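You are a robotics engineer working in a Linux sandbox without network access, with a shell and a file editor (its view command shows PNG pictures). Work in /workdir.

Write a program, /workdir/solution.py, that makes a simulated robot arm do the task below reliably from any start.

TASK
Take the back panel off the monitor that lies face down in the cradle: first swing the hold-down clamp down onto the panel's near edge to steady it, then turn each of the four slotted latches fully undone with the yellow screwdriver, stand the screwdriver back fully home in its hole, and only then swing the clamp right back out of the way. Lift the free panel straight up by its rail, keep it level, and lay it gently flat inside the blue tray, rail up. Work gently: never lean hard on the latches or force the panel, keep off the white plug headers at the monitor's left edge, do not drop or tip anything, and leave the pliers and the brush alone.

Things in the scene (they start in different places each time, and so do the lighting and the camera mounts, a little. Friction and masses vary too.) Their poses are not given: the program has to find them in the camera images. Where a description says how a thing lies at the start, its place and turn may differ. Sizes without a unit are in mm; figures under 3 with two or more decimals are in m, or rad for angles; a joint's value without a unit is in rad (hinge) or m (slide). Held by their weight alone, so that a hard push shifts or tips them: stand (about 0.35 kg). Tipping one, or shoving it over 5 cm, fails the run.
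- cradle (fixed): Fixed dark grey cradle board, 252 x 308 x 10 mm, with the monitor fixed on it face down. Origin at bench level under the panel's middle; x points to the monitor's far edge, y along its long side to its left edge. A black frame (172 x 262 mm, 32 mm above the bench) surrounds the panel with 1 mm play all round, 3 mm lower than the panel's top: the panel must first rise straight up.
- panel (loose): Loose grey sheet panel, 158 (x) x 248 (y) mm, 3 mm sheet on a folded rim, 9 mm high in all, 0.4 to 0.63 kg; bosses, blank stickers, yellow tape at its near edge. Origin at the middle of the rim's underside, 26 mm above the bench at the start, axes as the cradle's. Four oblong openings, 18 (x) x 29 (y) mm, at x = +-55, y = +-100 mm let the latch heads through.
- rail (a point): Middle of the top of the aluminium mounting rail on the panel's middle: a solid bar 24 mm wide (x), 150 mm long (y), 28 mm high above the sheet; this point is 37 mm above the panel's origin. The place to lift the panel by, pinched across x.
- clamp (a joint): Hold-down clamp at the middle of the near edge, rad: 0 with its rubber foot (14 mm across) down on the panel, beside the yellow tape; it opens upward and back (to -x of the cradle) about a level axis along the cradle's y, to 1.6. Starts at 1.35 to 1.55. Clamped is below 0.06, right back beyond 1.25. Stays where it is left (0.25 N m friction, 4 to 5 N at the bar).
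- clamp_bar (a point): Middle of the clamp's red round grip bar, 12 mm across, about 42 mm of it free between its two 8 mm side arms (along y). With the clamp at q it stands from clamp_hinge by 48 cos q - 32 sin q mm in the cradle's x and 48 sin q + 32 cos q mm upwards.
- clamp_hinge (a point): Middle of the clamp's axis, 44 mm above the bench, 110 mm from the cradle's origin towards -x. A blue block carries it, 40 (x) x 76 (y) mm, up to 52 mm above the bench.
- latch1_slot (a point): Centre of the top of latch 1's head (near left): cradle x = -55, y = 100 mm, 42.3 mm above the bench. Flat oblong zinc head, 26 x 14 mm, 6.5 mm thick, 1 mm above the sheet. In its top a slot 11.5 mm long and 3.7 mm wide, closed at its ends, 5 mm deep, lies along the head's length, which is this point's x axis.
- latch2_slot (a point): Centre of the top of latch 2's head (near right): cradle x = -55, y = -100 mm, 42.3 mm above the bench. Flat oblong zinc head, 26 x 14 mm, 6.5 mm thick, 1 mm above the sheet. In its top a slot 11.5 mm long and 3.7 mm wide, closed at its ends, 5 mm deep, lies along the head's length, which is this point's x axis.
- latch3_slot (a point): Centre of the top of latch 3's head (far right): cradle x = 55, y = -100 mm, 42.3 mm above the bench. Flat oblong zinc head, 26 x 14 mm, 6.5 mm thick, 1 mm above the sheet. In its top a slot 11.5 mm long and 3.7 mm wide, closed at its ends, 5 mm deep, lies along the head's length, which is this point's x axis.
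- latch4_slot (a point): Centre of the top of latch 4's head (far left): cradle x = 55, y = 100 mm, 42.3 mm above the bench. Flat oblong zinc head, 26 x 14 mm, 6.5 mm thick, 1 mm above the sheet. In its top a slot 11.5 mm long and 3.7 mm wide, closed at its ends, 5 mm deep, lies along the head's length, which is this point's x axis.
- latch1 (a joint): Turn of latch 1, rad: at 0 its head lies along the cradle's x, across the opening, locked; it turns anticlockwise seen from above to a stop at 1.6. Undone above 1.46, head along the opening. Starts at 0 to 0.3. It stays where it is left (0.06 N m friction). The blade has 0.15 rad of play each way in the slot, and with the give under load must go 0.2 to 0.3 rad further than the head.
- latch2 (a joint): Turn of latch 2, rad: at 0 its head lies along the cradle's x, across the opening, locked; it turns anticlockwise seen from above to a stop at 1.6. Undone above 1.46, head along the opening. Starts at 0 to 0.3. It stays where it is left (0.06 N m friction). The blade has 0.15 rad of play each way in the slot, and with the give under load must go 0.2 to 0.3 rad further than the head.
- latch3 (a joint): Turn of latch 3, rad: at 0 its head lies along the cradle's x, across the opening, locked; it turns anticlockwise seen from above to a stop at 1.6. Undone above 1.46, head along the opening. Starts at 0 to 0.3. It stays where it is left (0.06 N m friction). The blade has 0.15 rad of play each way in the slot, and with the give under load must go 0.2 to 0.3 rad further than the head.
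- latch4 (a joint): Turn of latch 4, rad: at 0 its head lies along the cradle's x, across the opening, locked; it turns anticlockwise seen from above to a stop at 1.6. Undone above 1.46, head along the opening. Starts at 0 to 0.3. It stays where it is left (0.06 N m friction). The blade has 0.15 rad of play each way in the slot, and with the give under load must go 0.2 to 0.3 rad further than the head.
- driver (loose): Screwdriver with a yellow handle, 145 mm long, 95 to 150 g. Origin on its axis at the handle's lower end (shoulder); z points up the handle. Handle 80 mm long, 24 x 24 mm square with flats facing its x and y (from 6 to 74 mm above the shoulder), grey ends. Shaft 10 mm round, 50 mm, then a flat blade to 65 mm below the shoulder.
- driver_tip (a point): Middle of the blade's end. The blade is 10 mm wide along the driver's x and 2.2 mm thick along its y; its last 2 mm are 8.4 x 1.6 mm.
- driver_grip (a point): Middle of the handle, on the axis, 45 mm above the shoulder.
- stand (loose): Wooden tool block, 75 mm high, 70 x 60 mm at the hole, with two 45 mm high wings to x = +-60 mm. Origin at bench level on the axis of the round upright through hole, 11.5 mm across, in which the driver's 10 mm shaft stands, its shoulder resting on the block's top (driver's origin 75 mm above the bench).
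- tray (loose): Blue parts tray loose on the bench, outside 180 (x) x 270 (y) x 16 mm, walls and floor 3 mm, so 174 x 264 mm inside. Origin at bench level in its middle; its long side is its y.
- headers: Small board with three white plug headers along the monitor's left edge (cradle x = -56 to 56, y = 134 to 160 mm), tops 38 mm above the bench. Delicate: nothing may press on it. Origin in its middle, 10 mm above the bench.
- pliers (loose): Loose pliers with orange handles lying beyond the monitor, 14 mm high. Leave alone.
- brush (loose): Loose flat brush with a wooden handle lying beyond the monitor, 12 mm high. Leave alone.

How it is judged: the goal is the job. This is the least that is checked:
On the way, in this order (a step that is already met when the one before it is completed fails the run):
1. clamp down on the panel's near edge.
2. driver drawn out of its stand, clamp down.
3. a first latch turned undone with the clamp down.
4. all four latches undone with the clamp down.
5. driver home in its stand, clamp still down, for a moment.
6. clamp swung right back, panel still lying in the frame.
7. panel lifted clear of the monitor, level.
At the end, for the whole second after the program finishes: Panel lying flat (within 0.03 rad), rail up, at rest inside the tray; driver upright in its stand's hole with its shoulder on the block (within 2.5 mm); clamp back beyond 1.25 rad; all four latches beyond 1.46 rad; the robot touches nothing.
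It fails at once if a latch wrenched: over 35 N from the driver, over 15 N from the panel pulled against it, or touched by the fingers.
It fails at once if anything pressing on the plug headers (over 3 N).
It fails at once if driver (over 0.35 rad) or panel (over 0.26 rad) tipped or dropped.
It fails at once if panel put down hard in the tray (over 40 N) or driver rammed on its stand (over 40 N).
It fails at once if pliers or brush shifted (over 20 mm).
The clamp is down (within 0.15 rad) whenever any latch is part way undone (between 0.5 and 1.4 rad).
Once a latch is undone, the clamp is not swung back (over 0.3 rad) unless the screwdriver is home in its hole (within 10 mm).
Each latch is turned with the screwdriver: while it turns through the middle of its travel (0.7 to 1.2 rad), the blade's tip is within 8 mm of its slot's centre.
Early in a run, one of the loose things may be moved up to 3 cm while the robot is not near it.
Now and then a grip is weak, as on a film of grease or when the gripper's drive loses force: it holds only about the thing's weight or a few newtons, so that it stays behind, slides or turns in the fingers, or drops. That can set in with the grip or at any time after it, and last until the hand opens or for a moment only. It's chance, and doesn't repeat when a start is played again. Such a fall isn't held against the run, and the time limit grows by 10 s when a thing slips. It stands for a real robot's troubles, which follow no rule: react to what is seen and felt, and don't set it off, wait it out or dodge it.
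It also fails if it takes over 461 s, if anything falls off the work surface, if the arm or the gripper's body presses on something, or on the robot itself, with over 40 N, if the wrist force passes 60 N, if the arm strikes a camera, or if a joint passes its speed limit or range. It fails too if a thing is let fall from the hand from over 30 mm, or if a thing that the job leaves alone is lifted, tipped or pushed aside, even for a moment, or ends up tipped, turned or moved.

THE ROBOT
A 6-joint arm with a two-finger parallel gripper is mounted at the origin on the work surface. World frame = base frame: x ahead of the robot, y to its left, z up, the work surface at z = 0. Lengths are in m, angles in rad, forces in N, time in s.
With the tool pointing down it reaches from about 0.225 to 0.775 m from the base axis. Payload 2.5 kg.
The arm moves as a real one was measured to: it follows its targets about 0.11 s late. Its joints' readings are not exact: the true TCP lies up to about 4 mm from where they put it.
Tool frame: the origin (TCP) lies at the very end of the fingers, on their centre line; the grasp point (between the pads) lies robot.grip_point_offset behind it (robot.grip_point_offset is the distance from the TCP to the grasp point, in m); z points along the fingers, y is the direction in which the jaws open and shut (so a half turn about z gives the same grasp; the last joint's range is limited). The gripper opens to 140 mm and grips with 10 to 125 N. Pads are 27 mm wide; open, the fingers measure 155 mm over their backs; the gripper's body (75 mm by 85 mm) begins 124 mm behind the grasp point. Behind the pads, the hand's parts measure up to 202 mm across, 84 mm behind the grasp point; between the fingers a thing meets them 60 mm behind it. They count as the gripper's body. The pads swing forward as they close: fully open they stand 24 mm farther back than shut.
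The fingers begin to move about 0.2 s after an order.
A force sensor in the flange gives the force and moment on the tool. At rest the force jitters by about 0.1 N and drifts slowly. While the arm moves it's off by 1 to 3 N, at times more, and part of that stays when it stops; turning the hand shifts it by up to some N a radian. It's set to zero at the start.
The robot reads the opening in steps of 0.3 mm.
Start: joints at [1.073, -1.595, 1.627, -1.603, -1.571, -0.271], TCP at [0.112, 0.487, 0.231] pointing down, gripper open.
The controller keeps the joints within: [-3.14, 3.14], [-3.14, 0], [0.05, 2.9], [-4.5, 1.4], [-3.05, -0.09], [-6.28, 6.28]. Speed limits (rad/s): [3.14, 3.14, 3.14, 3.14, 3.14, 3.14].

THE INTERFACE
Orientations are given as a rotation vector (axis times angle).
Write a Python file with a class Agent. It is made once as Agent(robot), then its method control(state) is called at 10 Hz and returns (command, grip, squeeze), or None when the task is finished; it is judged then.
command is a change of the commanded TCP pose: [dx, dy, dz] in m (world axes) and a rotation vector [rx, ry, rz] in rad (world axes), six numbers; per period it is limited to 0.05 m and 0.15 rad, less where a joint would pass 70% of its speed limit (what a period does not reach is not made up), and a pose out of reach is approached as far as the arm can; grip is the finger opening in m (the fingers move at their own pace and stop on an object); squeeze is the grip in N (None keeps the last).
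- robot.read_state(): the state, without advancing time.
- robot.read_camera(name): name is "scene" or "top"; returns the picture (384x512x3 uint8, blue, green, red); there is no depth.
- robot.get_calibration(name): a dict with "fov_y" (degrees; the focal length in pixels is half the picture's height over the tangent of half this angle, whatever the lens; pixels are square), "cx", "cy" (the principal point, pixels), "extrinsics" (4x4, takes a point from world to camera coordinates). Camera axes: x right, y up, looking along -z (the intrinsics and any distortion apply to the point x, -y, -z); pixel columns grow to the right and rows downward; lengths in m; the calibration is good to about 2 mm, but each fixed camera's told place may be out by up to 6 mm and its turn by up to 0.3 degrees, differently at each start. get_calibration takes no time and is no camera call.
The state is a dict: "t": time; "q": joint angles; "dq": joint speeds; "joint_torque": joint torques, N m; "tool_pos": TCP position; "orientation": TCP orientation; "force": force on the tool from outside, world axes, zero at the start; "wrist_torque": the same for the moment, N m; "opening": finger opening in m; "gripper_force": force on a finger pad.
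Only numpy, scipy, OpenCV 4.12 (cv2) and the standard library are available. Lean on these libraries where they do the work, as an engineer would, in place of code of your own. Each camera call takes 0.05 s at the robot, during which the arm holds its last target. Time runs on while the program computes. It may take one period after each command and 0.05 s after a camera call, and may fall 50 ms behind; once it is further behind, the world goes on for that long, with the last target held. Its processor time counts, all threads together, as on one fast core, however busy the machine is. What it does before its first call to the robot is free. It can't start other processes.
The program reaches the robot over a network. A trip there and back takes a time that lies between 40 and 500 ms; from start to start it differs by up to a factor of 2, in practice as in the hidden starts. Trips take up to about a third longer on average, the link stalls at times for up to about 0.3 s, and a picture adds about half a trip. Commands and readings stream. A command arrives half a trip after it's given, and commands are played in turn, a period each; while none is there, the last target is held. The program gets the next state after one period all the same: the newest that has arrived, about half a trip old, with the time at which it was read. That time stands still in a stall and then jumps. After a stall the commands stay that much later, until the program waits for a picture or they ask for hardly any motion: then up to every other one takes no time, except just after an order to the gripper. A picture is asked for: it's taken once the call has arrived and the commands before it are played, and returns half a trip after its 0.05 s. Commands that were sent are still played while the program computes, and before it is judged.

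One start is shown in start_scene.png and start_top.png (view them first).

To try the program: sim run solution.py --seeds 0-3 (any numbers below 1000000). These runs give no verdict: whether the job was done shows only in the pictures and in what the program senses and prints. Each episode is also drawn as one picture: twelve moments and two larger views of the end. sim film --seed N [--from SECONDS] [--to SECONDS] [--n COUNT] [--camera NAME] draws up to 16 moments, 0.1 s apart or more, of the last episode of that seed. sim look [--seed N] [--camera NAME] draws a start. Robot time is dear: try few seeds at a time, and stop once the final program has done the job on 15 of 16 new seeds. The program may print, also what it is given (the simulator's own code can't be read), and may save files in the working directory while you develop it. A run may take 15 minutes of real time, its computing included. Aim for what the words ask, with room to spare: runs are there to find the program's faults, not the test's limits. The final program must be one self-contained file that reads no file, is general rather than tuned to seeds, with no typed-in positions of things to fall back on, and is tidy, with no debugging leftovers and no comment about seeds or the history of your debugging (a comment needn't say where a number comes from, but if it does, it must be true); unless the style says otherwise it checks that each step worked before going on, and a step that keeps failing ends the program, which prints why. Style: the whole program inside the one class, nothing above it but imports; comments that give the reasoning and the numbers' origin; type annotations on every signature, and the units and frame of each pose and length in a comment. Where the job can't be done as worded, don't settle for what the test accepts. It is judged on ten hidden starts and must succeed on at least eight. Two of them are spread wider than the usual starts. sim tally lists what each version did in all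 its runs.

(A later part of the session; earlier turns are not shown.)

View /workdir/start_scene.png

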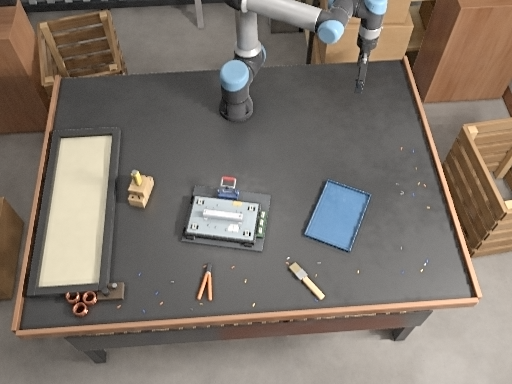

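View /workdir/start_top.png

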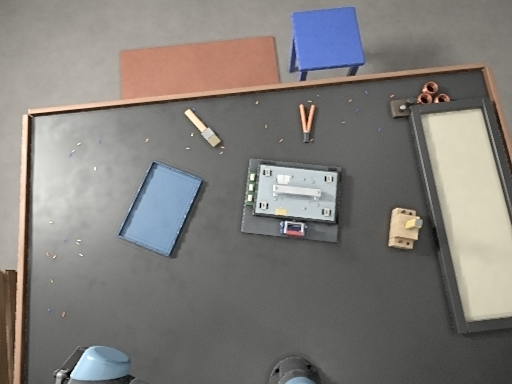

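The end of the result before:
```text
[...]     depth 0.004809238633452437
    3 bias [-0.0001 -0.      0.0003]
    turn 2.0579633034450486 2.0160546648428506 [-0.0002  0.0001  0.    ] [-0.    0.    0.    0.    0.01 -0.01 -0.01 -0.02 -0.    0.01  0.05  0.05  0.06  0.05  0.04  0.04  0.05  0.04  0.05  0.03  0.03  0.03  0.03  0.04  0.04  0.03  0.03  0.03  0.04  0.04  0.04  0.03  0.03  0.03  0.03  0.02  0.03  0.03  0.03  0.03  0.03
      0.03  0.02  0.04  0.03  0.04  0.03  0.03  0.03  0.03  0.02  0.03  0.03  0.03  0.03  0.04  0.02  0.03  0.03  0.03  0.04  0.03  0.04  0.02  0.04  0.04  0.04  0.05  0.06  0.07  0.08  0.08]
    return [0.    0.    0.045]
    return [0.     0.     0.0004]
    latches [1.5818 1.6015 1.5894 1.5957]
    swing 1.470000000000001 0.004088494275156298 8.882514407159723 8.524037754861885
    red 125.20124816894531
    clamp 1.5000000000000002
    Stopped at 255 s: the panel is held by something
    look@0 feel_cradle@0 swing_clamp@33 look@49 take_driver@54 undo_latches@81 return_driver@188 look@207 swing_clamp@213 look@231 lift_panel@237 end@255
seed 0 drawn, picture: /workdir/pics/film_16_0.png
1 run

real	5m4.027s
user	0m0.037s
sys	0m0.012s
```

View /workdir/pics/film_16_0.png

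```bash
cd /workdir; cat > show.py <<'E'
import pickle,numpy as np,sys
np.set_printoptions(precision=2,suppress=True,linewidth=220)
D=pickle.load(open(f'data/run{sys.argv[1]}.pkl','rb'));t0,t1=float(sys.argv[2]),float(sys.argv[3]);st=int(sys.argv[4]) if len(sys.argv)>4 else 1
for w,p,y,s,z,g,sq in [l for l in D['log'] if t0<=l[3]['t']<=t1][::st]:
  print('%.1f'%s['t'],'/'.join(w.split('/')[-3:])[-28:],(p*1000).round(1),'%.2f'%y,(s['tool_pos']-p)*1000,(s['force']-z[:3]).round(1),s['wrist_torque']-z[3:],'%.1f %.0f'%(s['opening']*1000,s['gripper_force']))
E
cat > peaks.py <<'E'
import pickle,numpy as np,sys
for id in sys.argv[1:]:
  D=pickle.load(open(f'data/run{id}.pkl','rb'));seg=[]
  for w,p,y,s,z,g,sq in D['log']:
    k='/'.join(x for x in w.split('/') if x not in('move','hop','pause','settle','travel','probe','shut','release'));f=np.linalg.norm(s['force']-z[:3])
    if not seg or seg[-1][0]!=k: seg.append([k,s['t'],0,0])
    if f>seg[-1][2]: seg[-1][2:]=f,s['t']
  print(id,' '.join('%s@%.0f:%.0fN(%.0f)'%(k.split('/')[-1],t,f,tf) for k,t,f,tf in seg))
E
python3 peaks.py 0569; python3 show.py 0569 243 256 2;python3 show.py 0569 39 49 2; python3 show.py 0569 219 231 3
```

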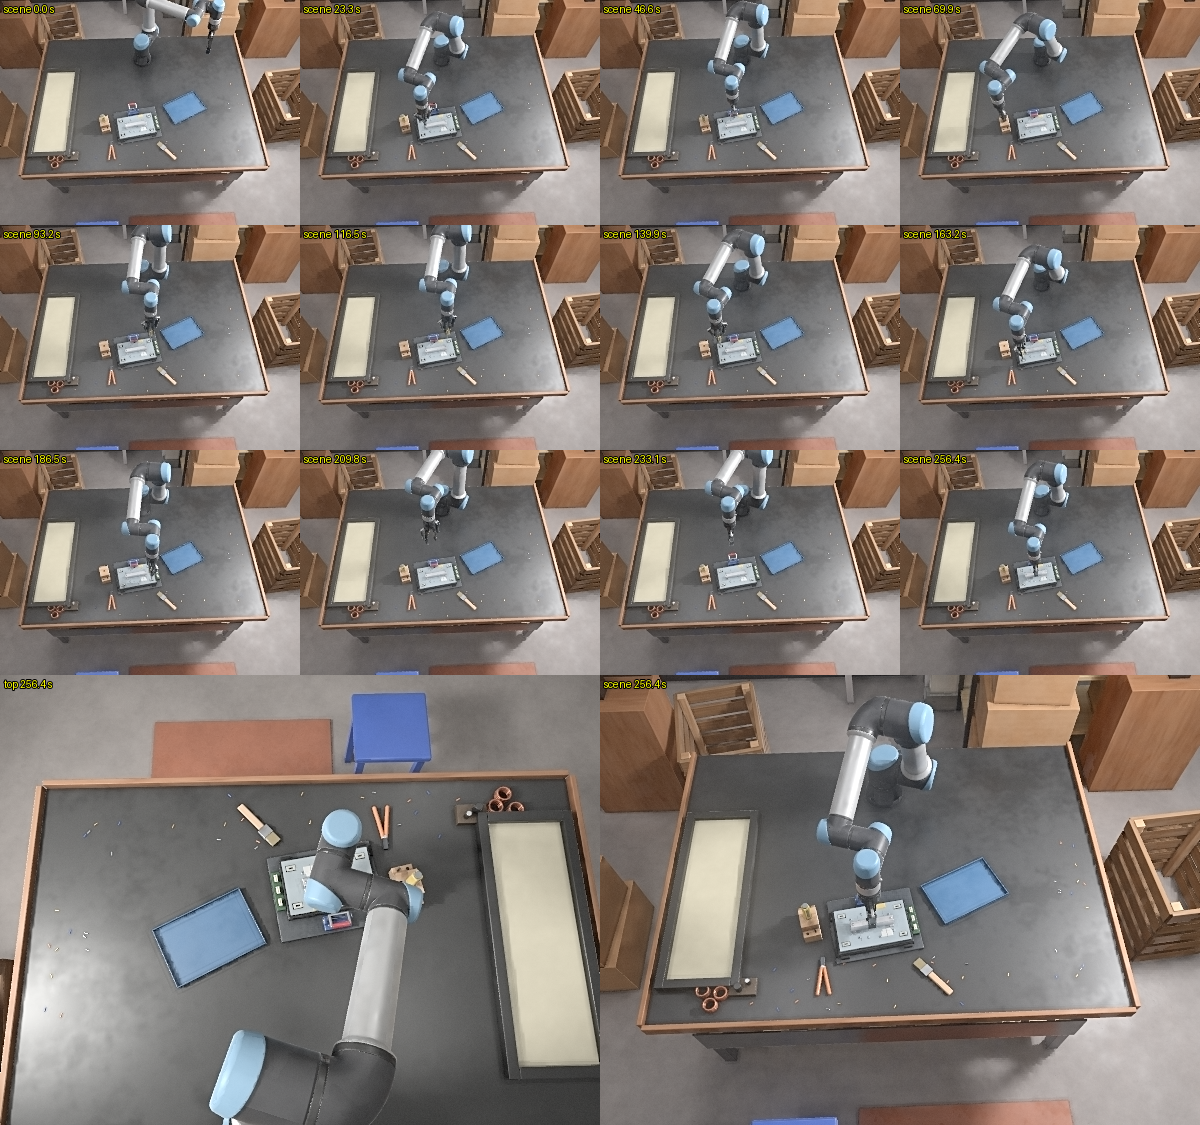

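```text
0569 look@0:0N(0) feel_cradle@0:12N(14) swing_clamp@33:30N(48) look@49:3N(53) take_driver@54:8N(74) undo_latches@81:4N(87) feel_head@90:9N(91) enter_slot@117:4N(122) turn_latch@122:9N(123) undo_latches@131:9N(132) enter_slot@135:4N(141) turn_latch@142:9N(142) undo_latches@150:9N(152) enter_slot@154:4N(160) turn_latch@160:8N(161) undo_latches@169:8N(170) enter_slot@173:4N(179) turn_latch@179:9N(188) return_driver@188:12N(206) look@207:3N(211) swing_clamp@213:20N(229) look@231:3N(234) lift_panel@237:11N(253) end@255:11N(255)
243.0 travel/hop/move [626.8 -56.5 119.6] 1.73 [ 0.11 -0.02 71.6 ] [1.7 1.2 0.1] [ 0.01 -0.03  0.  ] 49.8 0
243.2 travel/hop/move [626.8 -56.5  91.7] 1.73 [ 0.11 -0.03 73.5 ] [0.1 0.3 0.5] [ 0.04 -0.02 -0.  ] 49.8 0
243.4 travel/hop/move [626.8 -56.5  67.3] 1.73 [ 0.1  -0.02 69.34] [-0.7  0.3 -0.6] [-0.    0.02  0.01] 49.8 0
243.6 travel/hop/move [626.8 -56.5  48.8] 1.73 [ 0.07 -0.02 59.16] [ 0.3 -0.6  1. ] [-0. -0.  0.] 49.8 0
243.8 travel/hop/move [626.8 -56.5  38.4] 1.73 [ 0.01 -0.01 42.95] [-0.3  0.4  0.2] [ 0.01 -0.   -0.  ] 49.8 0
244.0 lift_panel/settle/pause [626.8 -56.5  37. ] 1.73 [-0.05  0.01 22.2 ] [ 0.5 -0.  -0.5] [ 0.01 -0.01  0.01] 49.8 0
244.2 lift_panel/settle/pause [626.8 -56.5  37. ] 1.73 [-0.11  0.03  6.84] [ 1.  -0.2 -1. ] [ 0.01 -0.04  0.  ] 49.8 0
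244.4 lift_panel/settle/pause [626.8 -56.5  37. ] 1.73 [-0.12  0.03  0.44] [ 0.2 -0.8 -0.1] [-0.   -0.01  0.01] 49.8 0
244.6 lift_panel/settle/pause [626.8 -56.5  37. ] 1.73 [-0.03  0.01 -0.01] [ 0.8 -0.8 -0. ] [-0.02 -0.02  0.01] 49.8 0
244.8 lift_panel/shut [626.8 -56.5  37. ] 1.73 [-0.02  0.   -0.01] [-0.2  0.2 -0.1] [0.01 0.   0.  ] 49.8 0
245.0 lift_panel/shut [626.8 -56.5  37. ] 1.73 [-0.02  0.    0.  ] [ 0.  -0.1  0.2] [ 0. -0.  0.] 49.8 0
245.2 lift_panel/shut [626.8 -56.5  37. ] 1.73 [-0.02  0.01 -0.01] [-0.1  0.   0. ] [ 0.    0.01 -0.  ] 49.8 0
245.4 lift_panel/shut [626.8 -56.5  37. ] 1.73 [-0.02  0.    0.  ] [-0.   0.1  0.4] [-0.    0.01 -0.  ] 46.1 0
245.6 lift_panel/shut [626.8 -56.5  37. ] 1.73 [-0.03  0.01 -0.  ] [-0.2 -0.3 -0.1] [-0.    0.   -0.01] 38.0 0
245.8 lift_panel/shut [626.8 -56.5  37. ] 1.73 [-0.02  0.01 -0.  ] [-0.2 -0.1  0.3] [-0.    0.01  0.01] 30.2 0
246.0 lift_panel/shut/pause [626.8 -56.5  37. ] 1.73 [ 0.11 -0.14  0.18] [ 0.1 -1.   1.8] [-0.23  0.02  0.1 ] 23.1 20
246.2 lift_panel/shut/pause [626.8 -56.5  37. ] 1.73 [ 0.12 -0.14  0.19] [ 0.5 -0.9  1.4] [-0.25  0.02  0.1 ] 23.1 20
246.4 lift_panel/shut/pause [626.8 -56.5  37. ] 1.73 [ 0.11 -0.14  0.19] [ 0.5 -1.3  1.5] [-0.24  0.01  0.09] 23.1 20
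246.6 lift_panel/shut/pause [626.8 -56.5  37. ] 1.73 [ 0.11 -0.14  0.19] [ 0.6 -1.3  1.7] [-0.24  0.02  0.11] 23.1 20
246.8 lift_panel/pause [626.8 -56.5  37. ] 1.73 [ 0.11 -0.14  0.19] [ 0.4 -1.1  1.4] [-0.25  0.02  0.1 ] 23.1 20
247.0 lift_panel/pause [626.8 -56.5  37. ] 1.73 [ 0.11 -0.15  0.19] [ 0.3 -1.1  1.3] [-0.24  0.02  0.1 ] 23.1 20
247.2 lift_panel/pause [626.8 -56.5  37. ] 1.73 [ 0.38 -0.16  0.59] [-0.1 -0.   6.2] [-0.05  0.19  0.03] 19.3 104
247.4 probe/settle/pause [626.8 -56.5  37. ] 1.73 [ 0.38 -0.16  0.59] [-0.  -0.2  6. ] [-0.06  0.17  0.03] 19.3 104
247.6 probe/settle/pause [626.8 -56.5  37. ] 1.73 [ 0.38 -0.17  0.59] [0.2 0.1 5.9] [-0.07  0.17  0.03] 19.3 104
247.8 probe/settle/pause [626.8 -56.5  37. ] 1.73 [ 0.39 -0.17  0.6 ] [ 0.  -0.2  6.2] [-0.06  0.18  0.03] 19.3 104
248.0 probe/settle/pause [626.8 -56.5  37. ] 1.73 [ 0.39 -0.17  0.6 ] [-0.1 -0.2  6. ] [-0.07  0.18  0.04] 19.3 104
248.2 probe/settle/pause [626.8 -56.5  37. ] 1.73 [ 0.38 -0.16  0.59] [ 0.1 -0.1  6.1] [-0.07  0.18  0.04] 19.3 104
248.4 probe/settle/pause [626.8 -56.5  37. ] 1.73 [ 0.38 -0.16  0.59] [0.2 0.1 6.2] [-0.07  0.17  0.04] 19.3 104
248.6 probe/settle/pause [626.8 -56.5  37. ] 1.73 [ 0.38 -0.17  0.59] [-0.3 -0.3  6.4] [-0.07  0.17  0.04] 19.3 104
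248.8 lift_panel/probe [626.8 -56.5  37.4] 1.73 [ 0.38 -0.17  0.22] [-0.  -0.1 -0.1] [ 0. -0.  0.] 19.3 104
249.0 lift_panel/probe [626.8 -56.5  38.1] 1.73 [ 0.38 -0.16 -0.54] [ 0.4  0.  -0. ] [-0.  0.  0.] 19.3 104
249.2 lift_panel/probe [626.8 -56.5  38.5] 1.73 [ 0.36 -0.16 -0.91] [ 0.9 -0.1 -1.8] [-0.07 -0.25 -0.  ] 19.3 104
249.4 lift_panel/probe [626.8 -56.5  38.6] 1.73 [-0.04 -0.14 -0.91] [ 0.9 -1.1 -7.6] [-0.4  -0.38  0.03] 19.3 103
249.6 lift_panel/probe [626.9 -56.5  38.9] 1.73 [-0.35 -0.06 -0.91] [  0.6  -1.3 -10.4] [-0.48 -0.34  0.06] 19.3 103
249.8 lift_panel/probe [626.9 -56.6  39. ] 1.73 [-0.4  -0.01 -0.91] [  0.4  -1.1 -10.8] [-0.51 -0.3   0.07] 19.3 103
250.0 lift_panel/probe [626.9 -56.7  39.2] 1.73 [-0.41  0.02 -0.91] [  0.1  -1.  -10.4] [-0.43 -0.27  0.07] 19.3 103
250.2 lift_panel/probe [627.  -56.7  39.5] 1.73 [-0.39  0.05 -0.91] [  0.5  -0.6 -10.2] [-0.33 -0.25  0.05] 19.3 103
250.4 lift_panel/probe [627.  -56.7  39.6] 1.73 [-0.39  0.06 -0.91] [  0.6   0.2 -10.5] [-0.22 -0.24  0.03] 19.3 103
250.6 lift_panel/probe [627.  -56.7  39.8] 1.73 [-0.39  0.05 -0.91] [  0.5   0.2 -10.3] [-0.16 -0.22  0.01] 19.3 103
250.8 lift_panel/probe [627.  -56.7  40. ] 1.73 [-0.39  0.04 -0.91] [  0.6   0.6 -10.6] [-0.11 -0.23  0.01] 19.3 103
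251.0 lift_panel/probe [627.  -56.7  40.1] 1.73 [-0.38  0.04 -0.91] [  0.5   0.2 -10.4] [-0.09 -0.21 -0.  ] 19.3 103
251.2 lift_panel/probe [627.1 -56.7  40.3] 1.73 [-0.39  0.04 -0.91] [  0.3   0.3 -10.2] [-0.09 -0.21 -0.  ] 19.3 103
251.4 lift_panel/probe [627.1 -56.7  40.5] 1.73 [-0.38  0.04 -0.91] [ 0.4  0.2 -9.9] [-0.08 -0.2  -0.  ] 19.3 103
251.6 lift_panel/probe [627.1 -56.7  40.7] 1.73 [-0.38  0.04 -0.91] [  0.2   0.4 -10.3] [-0.06 -0.2  -0.01] 19.3 103
251.8 lift_panel/probe [627.1 -56.7  40.9] 1.73 [-0.37  0.05 -0.91] [  0.5   0.2 -10.2] [-0.05 -0.2  -0.01] 19.3 103
252.0 lift_panel/probe [627.1 -56.7  41. ] 1.73 [-0.38  0.05 -0.91] [  0.5   0.2 -10.4] [-0.06 -0.21 -0.01] 19.3 103
252.2 lift_panel/probe [627.1 -56.7  41.2] 1.73 [-0.39  0.05 -0.91] [  0.3   0.2 -10.4] [-0.05 -0.21 -0.02] 19.3 103
252.4 lift_panel/probe [627.2 -56.7  41.4] 1.73 [-0.38  0.06 -0.91] [  0.3   0.2 -10.5] [-0.03 -0.19 -0.01] 19.3 103
252.6 lift_panel/probe [627.2 -56.7  41.5] 1.73 [-0.38  0.06 -0.91] [  0.5   0.4 -10.6] [-0.02 -0.2  -0.01] 19.3 103
252.8 lift_panel/probe [627.2 -56.7  41.7] 1.73 [-0.38  0.07 -0.91] [  0.2   0.3 -10.9] [-0.   -0.2  -0.02] 19.3 103
253.0 lift_panel/probe [627.2 -56.7  41.9] 1.73 [-0.38  0.07 -0.91] [  0.1   0.8 -10.5] [-0.01 -0.19 -0.03] 19.3 103
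253.2 lift_panel/probe [627.2 -56.7  42.1] 1.73 [-0.39  0.07 -0.91] [  0.1   0.5 -10.9] [ 0.   -0.19 -0.02] 19.3 103
253.4 lift_panel/probe [627.2 -56.7  42.3] 1.73 [-0.37  0.07 -0.91] [ -0.1   0.6 -10.7] [ 0.01 -0.18 -0.02] 19.3 103
253.6 lift_panel/probe [627.2 -56.7  42.4] 1.73 [-0.38  0.08 -0.91] [  0.    0.  -10.6] [ 0.02 -0.18 -0.02] 19.3 103
253.8 lift_panel/probe [627.2 -56.7  42.6] 1.73 [-0.38  0.09 -0.91] [ -0.1   0.6 -10.7] [ 0.02 -0.17 -0.02] 19.3 103
254.0 lift_panel/probe [627.3 -56.7  42.8] 1.73 [-0.38  0.09 -0.91] [ -0.1   0.7 -10.2] [ 0.04 -0.17 -0.02] 19.3 103
254.2 lift_panel/probe [627.3 -56.7  43. ] 1.73 [-0.38  0.09 -0.91] [ -0.1   0.5 -10.8] [ 0.05 -0.17 -0.02] 19.3 103
254.4 lift_panel/probe [627.3 -56.7  43.1] 1.73 [-0.37  0.09 -0.91] [ -0.4   0.7 -10.7] [ 0.05 -0.17 -0.04] 19.3 103
254.6 lift_panel/probe [627.3 -56.7  43.3] 1.73 [-0.38  0.1  -0.91] [ -0.6   0.6 -10.5] [ 0.06 -0.17 -0.03] 19.3 103
39.1 swing_clamp/probe [486.2 -79.5  79.7] 1.73 [-0.   0.   1.7] [0.4 1.  0.1] [ 0.03 -0.01  0.  ] 28.1 0
39.3 swing_clamp/probe [486.2 -79.5  79.7] 1.73 [-0.01  0.    0.55] [-0.   1.1 -0.4] [ 0.03 -0.01  0.  ] 28.1 0
39.5 swing_clamp/shut [486.2 -79.5  79.7] 1.73 [-0.02  0.    0.01] [ 0.3  1.  -0. ] [ 0.03 -0.   -0.01] 28.1 0
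39.7 swing_clamp/shut [486.2 -79.5  79.7] 1.73 [-0.01 -0.   -0.  ] [ 0.2  0.8 -0. ] [ 0.02 -0.    0.  ] 28.1 0
39.9 swing_clamp/shut [486.2 -79.5  79.7] 1.73 [-0.01 -0.   -0.  ] [ 0.   0.9 -0. ] [ 0.03 -0.01 -0.01] 28.1 0
40.1 swing_clamp/shut/pause [486.2 -79.5  79.7] 1.73 [-0.01  0.   -0.  ] [ 0.1  1.  -0.2] [ 0.04 -0.01  0.01] 20.0 0
40.3 swing_clamp/shut/pause [486.2 -79.5  79.7] 1.73 [0.6  0.15 0.05] [ 8.7  0.7 -7. ] [ 0.07 -2.85  0.05] 12.2 4
40.5 swing_clamp/shut/pause [486.2 -79.5  79.7] 1.73 [ 0.64  0.16 -0.  ] [ 8.8  1.1 -6.7] [ 0.08 -2.75  0.1 ] 10.8 18
40.7 swing_clamp/shut/pause [486.2 -79.5  79.7] 1.73 [ 0.64  0.16 -0.  ] [ 8.6  1.  -6.8] [ 0.09 -2.75  0.08] 10.8 18
40.9 swing_clamp [489.2 -79.   81.3] 1.73 [-2.39 -0.34 -1.6 ] [ 8.5  1.3 -6.8] [ 0.09 -2.75  0.09] 10.8 18
41.1 swing_clamp [492.4 -78.4  82.7] 1.73 [-5.49 -0.84 -3.01] [ 8.8  0.7 -6.6] [ 0.09 -2.76  0.09] 10.8 18
41.3 swing_clamp [495.5 -77.9  83.9] 1.73 [-8.38 -1.2  -4.05] [  2.2  -0.8 -11.1] [-0.52 -0.58  0.09] 10.8 18
41.5 swing_clamp [498.7 -77.4  85. ] 1.73 [-9.53 -1.4  -4.07] [-6.  -0.8 -3.6] [-0.49  2.37  0.09] 10.8 18
41.7 swing_clamp [501.8 -76.9  86.4] 1.73 [-9.72 -1.49 -3.66] [-13.5   0.6   6.9] [-0.06  4.69  0.09] 10.8 19
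41.9 swing_clamp [504.9 -76.4  87.8] 1.73 [-9.67 -1.56 -3.48] [-19.    1.9  18.7] [0.42 6.47 0.08] 10.8 20
42.1 swing_clamp [508.1 -75.9  89.2] 1.73 [-9.46 -1.56 -3.34] [-15.3   2.1  16. ] [0.39 5.45 0.09] 10.8 20
42.3 swing_clamp [511.5 -75.3  90.1] 1.73 [-9.63 -1.6  -3.08] [-13.    0.7  12.6] [0.15 4.64 0.09] 10.8 19
42.5 swing_clamp [514.9 -74.8  90.7] 1.73 [-9.86 -1.62 -2.35] [-10.6   0.1   8.1] [-0.02  3.73  0.08] 10.8 19
42.7 swing_clamp [518.4 -74.2  91. ] 1.73 [-10.04  -1.64  -1.57] [-9.2  0.   6.8] [-0.04  3.41  0.08] 10.8 19
42.9 swing_clamp [521.9 -73.6  91.1] 1.73 [-10.09  -1.65  -0.78] [-8.6  1.1  7.5] [0.03 3.25 0.09] 10.8 18
43.1 swing_clamp [525.4 -73.   91. ] 1.73 [-10.03  -1.65  -0.05] [-9.1  1.   9.2] [0.16 3.23 0.09] 10.8 18
43.3 swing_clamp [528.9 -72.5  90.7] 1.73 [-10.    -1.65   0.53] [-8.1  0.8  6.9] [0.02 2.89 0.1 ] 10.8 18
43.5 swing_clamp [532.4 -71.9  90.1] 1.73 [-9.9  -1.66  1.19] [-7.6  1.   8.2] [0.11 2.79 0.09] 10.8 18
43.7 swing_clamp [535.9 -71.3  89.3] 1.73 [-9.9  -1.66  1.75] [-7.5 -0.1  5.7] [-0.1   2.65  0.1 ] 10.8 18
43.9 swing_clamp [539.3 -70.8  88.2] 1.73 [-9.65 -1.64  2.47] [-7.2  0.3  8.1] [0.11 2.48 0.08] 10.8 18
44.1 swing_clamp [542.6 -70.2  86.9] 1.73 [-9.59 -1.62  2.99] [-6.3 -0.6  5.8] [-0.09  2.37  0.1 ] 10.8 18
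44.3 swing_clamp [545.9 -69.7  85.4] 1.73 [-9.25 -1.57  3.71] [-5.9  0.6  6.9] [0.06 2.19 0.1 ] 10.8 18
44.5 swing_clamp [549.  -69.2  83.7] 1.73 [-9.14 -1.55  4.17] [-6.4  0.3  5. ] [-0.11  2.21  0.1 ] 10.8 18
44.7 swing_clamp [552.1 -68.7  81.8] 1.73 [-8.72 -1.49  4.86] [-5.6  0.6  7. ] [0.03 2.07 0.09] 10.8 18
44.9 swing_clamp [555.  -68.2  79.7] 1.73 [-8.5  -1.45  5.32] [-6.  -0.3  4.5] [-0.15  2.15  0.11] 10.8 18
45.1 swing_clamp [557.7 -67.8  77.3] 1.73 [-8.11 -1.39  5.84] [-5.  -0.2  5.4] [-0.07  2.    0.1 ] 10.8 18
45.3 swing_clamp [560.3 -67.3  74.9] 1.73 [-7.63 -1.31  6.42] [-4.8  0.6  5.8] [0.03 1.8  0.1 ] 10.8 17
45.5 swing_clamp [561.3 -67.2  73.8] 1.73 [-5.94 -1.03  5.14] [-6.2 -0.6  4. ] [-0.18  2.16  0.11] 10.8 17
45.7 swing_clamp [562.3 -67.   72.7] 1.73 [-4.12 -0.73  3.89] [-5.9  0.4  4.8] [-0.08  1.96  0.09] 10.8 17
45.9 swing_clamp [563.2 -66.9  71.6] 1.73 [-2.97 -0.54  3.05] [-5.1  0.6  5.6] [-0.03  1.88  0.1 ] 10.8 17
46.1 swing_clamp [564.1 -66.7  70.5] 1.73 [-2.83 -0.51  3.08] [-4.9  0.8  5. ] [-0.01  1.78  0.08] 10.8 17
46.3 swing_clamp [565.  -66.6  69.4] 1.73 [-2.82 -0.52  3.09] [-5.   0.1  5.1] [-0.06  1.86  0.11] 10.8 17
46.5 swing_clamp [565.9 -66.4  68.2] 1.73 [-2.8  -0.51  3.11] [-5.1  0.2  4. ] [-0.13  2.05  0.11] 10.8 17
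46.7 swing_clamp [566.1 -66.4  67.8] 1.73 [-2.21 -0.4   2.36] [-6.2 -0.   4.7] [-0.16  2.2   0.09] 10.8 17
46.9 swing_clamp [566.3 -66.3  67.4] 1.73 [-1.56 -0.31  1.64] [-5.4  0.3  4.5] [-0.15  2.16  0.1 ] 10.8 17
47.1 swing_clamp [566.6 -66.3  67. ] 1.73 [-1.13 -0.24  1.18] [-5.6  0.3  4.7] [-0.1   2.03  0.09] 10.8 17
47.3 swing_clamp [566.8 -66.3  66.5] 1.73 [-1.08 -0.23  1.19] [-5.5  0.5  5.2] [-0.08  1.99  0.09] 10.8 17
47.5 swing_clamp [567.1 -66.2  66.1] 1.73 [-1.08 -0.24  1.3 ] [-7.4  0.9  8.8] [0.06 2.62 0.09] 10.8 18
47.7 swing_clamp/pause [567.2 -66.2  65.9] 1.73 [-1.04 -0.25  1.32] [-10.3   1.1  13.7] [0.21 3.69 0.09] 10.8 18
47.9 swing_clamp/pause [567.2 -66.2  65.9] 1.73 [-0.87 -0.25  1.14] [-13.4   1.6  18.7] [0.35 4.7  0.1 ] 10.8 18
48.1 swing_clamp/release/pause [566.5 -66.5  66.9] 1.73 [0. 0. 0.] [-16.4   2.2  23.7] [0.51 5.84 0.08] 10.8 19
48.3 swing_clamp/release/pause [566.5 -66.5  66.9] 1.73 [ 0.02  0.   -0.01] [-17.3   2.4  24.3] [0.53 5.96 0.08] 10.8 19
48.5 swing_clamp/release/pause [566.5 -66.5  66.9] 1.73 [-0.02 -0.03  0.03] [-15.5   2.1  21.7] [0.46 5.5  0.08] 10.8 19
48.7 swing_clamp/release/pause [566.5 -66.5  66.9] 1.73 [ 0.03 -0.01  0.17] [0.2 0.9 0. ] [ 0.03 -0.02  0.  ] 24.7 0
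48.9 travel/hop/move [566.5 -66.5  79.1] 1.73 [ -0.01   0.   -12.17] [0.5 0.8 0.1] [ 0.03 -0.01  0.01] 28.1 0
219.1 travel/hop/move [565.6 -66.5 156.1] 1.73 [ 0.09 -0.04 62.27] [-5.8  2.7  1.2] [0.08 0.2  0.02] 28.1 0
219.4 travel/hop/move [565.6 -66.5 115.8] 1.73 [ 0.11 -0.04 69.99] [-5.2  1.8  0.9] [0.1  0.17 0.02] 28.1 0
219.7 travel/hop/move [565.6 -66.5  87.4] 1.73 [ 0.08 -0.03 57.18] [-4.7  3.5  0.3] [0.11 0.18 0.02] 28.1 0
220.0 probe/settle/pause [565.6 -66.5  81. ] 1.73 [-0.02  0.   25.71] [-5.3  2.5  0.3] [0.12 0.18 0.03] 28.1 0
220.3 probe/settle/pause [565.6 -66.5  81. ] 1.73 [-0.12  0.03  2.93] [-4.6  2.3 -1. ] [0.1  0.17 0.02] 28.1 0
220.6 probe/settle/pause [565.6 -66.5  81. ] 1.73 [-0.03  0.01 -0.01] [-5.2  1.8  0.5] [0.09 0.18 0.03] 28.1 0
220.9 swing_clamp/probe [565.6 -66.5  79.5] 1.73 [-0.02  0.01  1.49] [0.3 0.1 0.2] [ 0.01  0.   -0.  ] 28.1 0
221.2 swing_clamp/probe [565.6 -66.5  77.9] 1.73 [-0.01  0.    2.99] [ 0.1 -0.1  0.4] [-0.   -0.01 -0.  ] 28.1 0
221.5 swing_clamp/probe [565.6 -66.5  75.9] 1.73 [-0.02  0.01  2.99] [0.2 0.  0.6] [ 0.01 -0.   -0.  ] 28.1 0
221.8 swing_clamp/probe [565.6 -66.5  74.4] 1.73 [-0.02  0.    2.99] [-1.1  0.4  0.1] [ 0.02  0.02 -0.01] 28.1 0
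222.1 swing_clamp/probe [565.6 -66.5  72.4] 1.73 [-0.03  0.01  2.99] [-0.6  0.6  0.1] [0.01 0.04 0.  ] 28.1 0
222.4 swing_clamp/probe [565.6 -66.5  70.8] 1.73 [-0.02  0.01  2.99] [-0.2 -0.2  0.5] [ 0.01  0.01 -0.  ] 28.1 0
222.7 swing_clamp/probe [565.6 -66.5  69. ] 1.73 [-0.02  0.01  2.99] [-0.5  0.3  0.3] [ 0.02  0.01 -0.02] 28.1 0
223.0 swing_clamp/probe [565.6 -66.5  67.3] 1.73 [-0.02  0.01  2.99] [-0.   0.1  0.2] [ 0.02  0.03 -0.01] 28.1 0
223.3 swing_clamp/probe [565.6 -66.5  65.6] 1.73 [-0.02  0.01  2.99] [-0.8  0.3  0.8] [ 0.03  0.02 -0.01] 28.1 0
223.6 swing_clamp/probe [565.6 -66.5  64. ] 1.73 [-0.03  0.01  2.78] [ 0.1 -0.1  0.3] [0.   0.01 0.  ] 28.1 0
223.9 swing_clamp/probe [565.6 -66.5  64. ] 1.73 [-0.02  0.01  1.16] [-0.7 -0.1 -0. ] [-0.01  0.03 -0.01] 28.1 0
224.2 swing_clamp/shut [565.6 -66.5  64. ] 1.73 [-0.04  0.01  0.  ] [-0.9 -0.   0.3] [-0.    0.02 -0.01] 28.1 0
224.5 swing_clamp/shut [565.6 -66.5  64. ] 1.73 [-0.03  0.01 -0.  ] [-0.9  0.1  0.2] [-0.01  0.03 -0.01] 28.1 0
224.8 swing_clamp/shut/pause [565.6 -66.5  64. ] 1.73 [-0.02  0.01 -0.  ] [-0.9 -0.2  0. ] [ 0.    0.04 -0.  ] 20.0 0
225.1 swing_clamp/shut/pause [565.6 -66.5  64. ] 1.73 [0.18 0.03 0.12] [0.4 0.4 0.6] [ 0.1  -0.4   0.09] 10.8 17
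225.4 swing_clamp/shut/pause [565.6 -66.5  64. ] 1.73 [0.18 0.04 0.12] [0.5 0.1 0.6] [ 0.09 -0.4   0.1 ] 10.8 17
225.7 swing_clamp [562.6 -67.   68.2] 1.73 [ 3.19  0.52 -4.08] [0.6 0.1 0.5] [ 0.09 -0.41  0.1 ] 10.8 17
226.0 swing_clamp [559.2 -67.5  72.1] 1.73 [ 5.83  1.   -6.97] [ 4.8  0.3 -5.2] [-0.05 -1.77  0.09] 10.8 17
226.3 swing_clamp [555.5 -68.1  75.6] 1.73 [ 6.74  1.13 -6.37] [ 7.   0.7 -5.9] [ 0.08 -2.28  0.1 ] 10.8 17
226.6 swing_clamp [551.5 -68.8  78.9] 1.73 [ 7.53  1.23 -5.61] [ 8.2  0.7 -4.3] [ 0.25 -2.74  0.09] 10.8 17
226.9 swing_clamp [547.2 -69.5  81.8] 1.73 [ 8.27  1.33 -4.82] [ 9.5  1.8 -1.9] [ 0.45 -3.21  0.09] 10.8 17
227.2 swing_clamp [542.8 -70.2  84.5] 1.73 [ 8.98  1.42 -3.99] [9.7 2.4 0.4] [ 0.66 -3.59  0.1 ] 10.8 17
227.5 swing_clamp [538.1 -71.   86.7] 1.73 [ 9.63  1.5  -3.16] [11.1  2.7  3.1] [ 0.85 -3.92  0.11] 10.8 17
227.8 swing_clamp [533.3 -71.8  88.7] 1.73 [10.23  1.57 -2.33] [12.4  3.3  6.6] [ 1.07 -4.18  0.11] 10.8 17
228.1 swing_clamp [528.3 -72.6  90.3] 1.73 [10.78  1.63 -1.46] [12.2  3.4  9.2] [ 1.28 -4.26  0.12] 10.8 17
228.4 swing_clamp [523.1 -73.4  91.5] 1.73 [11.25  1.67 -0.58] [12.3  5.3 12. ] [ 1.53 -4.29  0.11] 10.8 17
228.7 swing_clamp [517.8 -74.3  92.3] 1.73 [11.43  1.65  0.18] [10.3  4.6 12.1] [ 1.35 -3.76  0.1 ] 10.8 17
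229.0 swing_clamp [512.4 -75.2  92.5] 1.73 [11.17  1.6   0.78] [8.8 3.8 9.9] [ 1.01 -3.28  0.11] 10.8 17
229.3 swing_clamp [507.  -76.1  92. ] 1.73 [10.95  1.56  1.64] [7.8 2.6 7.3] [ 0.69 -2.87  0.09] 10.8 17
229.6 swing_clamp [501.7 -76.9  91. ] 1.73 [10.82  1.51  2.58] [8.  2.3 7.7] [ 0.71 -2.67  0.11] 10.8 17
229.9 swing_clamp [496.4 -77.8  89.4] 1.73 [10.54  1.45  3.41] [6.8 2.  8.2] [ 0.61 -2.4   0.1 ] 10.8 17
230.2 swing_clamp [491.3 -78.6  87.4] 1.73 [10.21  1.4   4.21] [5.9 1.1 6.5] [ 0.41 -2.25  0.1 ] 10.8 16
230.5 swing_clamp/pause [489.7 -78.9  86.6] 1.73 [6.56 0.79 3.29] [5.9 1.5 7.3] [ 0.45 -2.02  0.09] 10.8 16
230.8 swing_clamp/pause [489.7 -78.9  86.6] 1.73 [ 1.63 -0.    1.09] [5.2 1.3 6.4] [ 0.33 -1.95  0.11] 10.8 16
```

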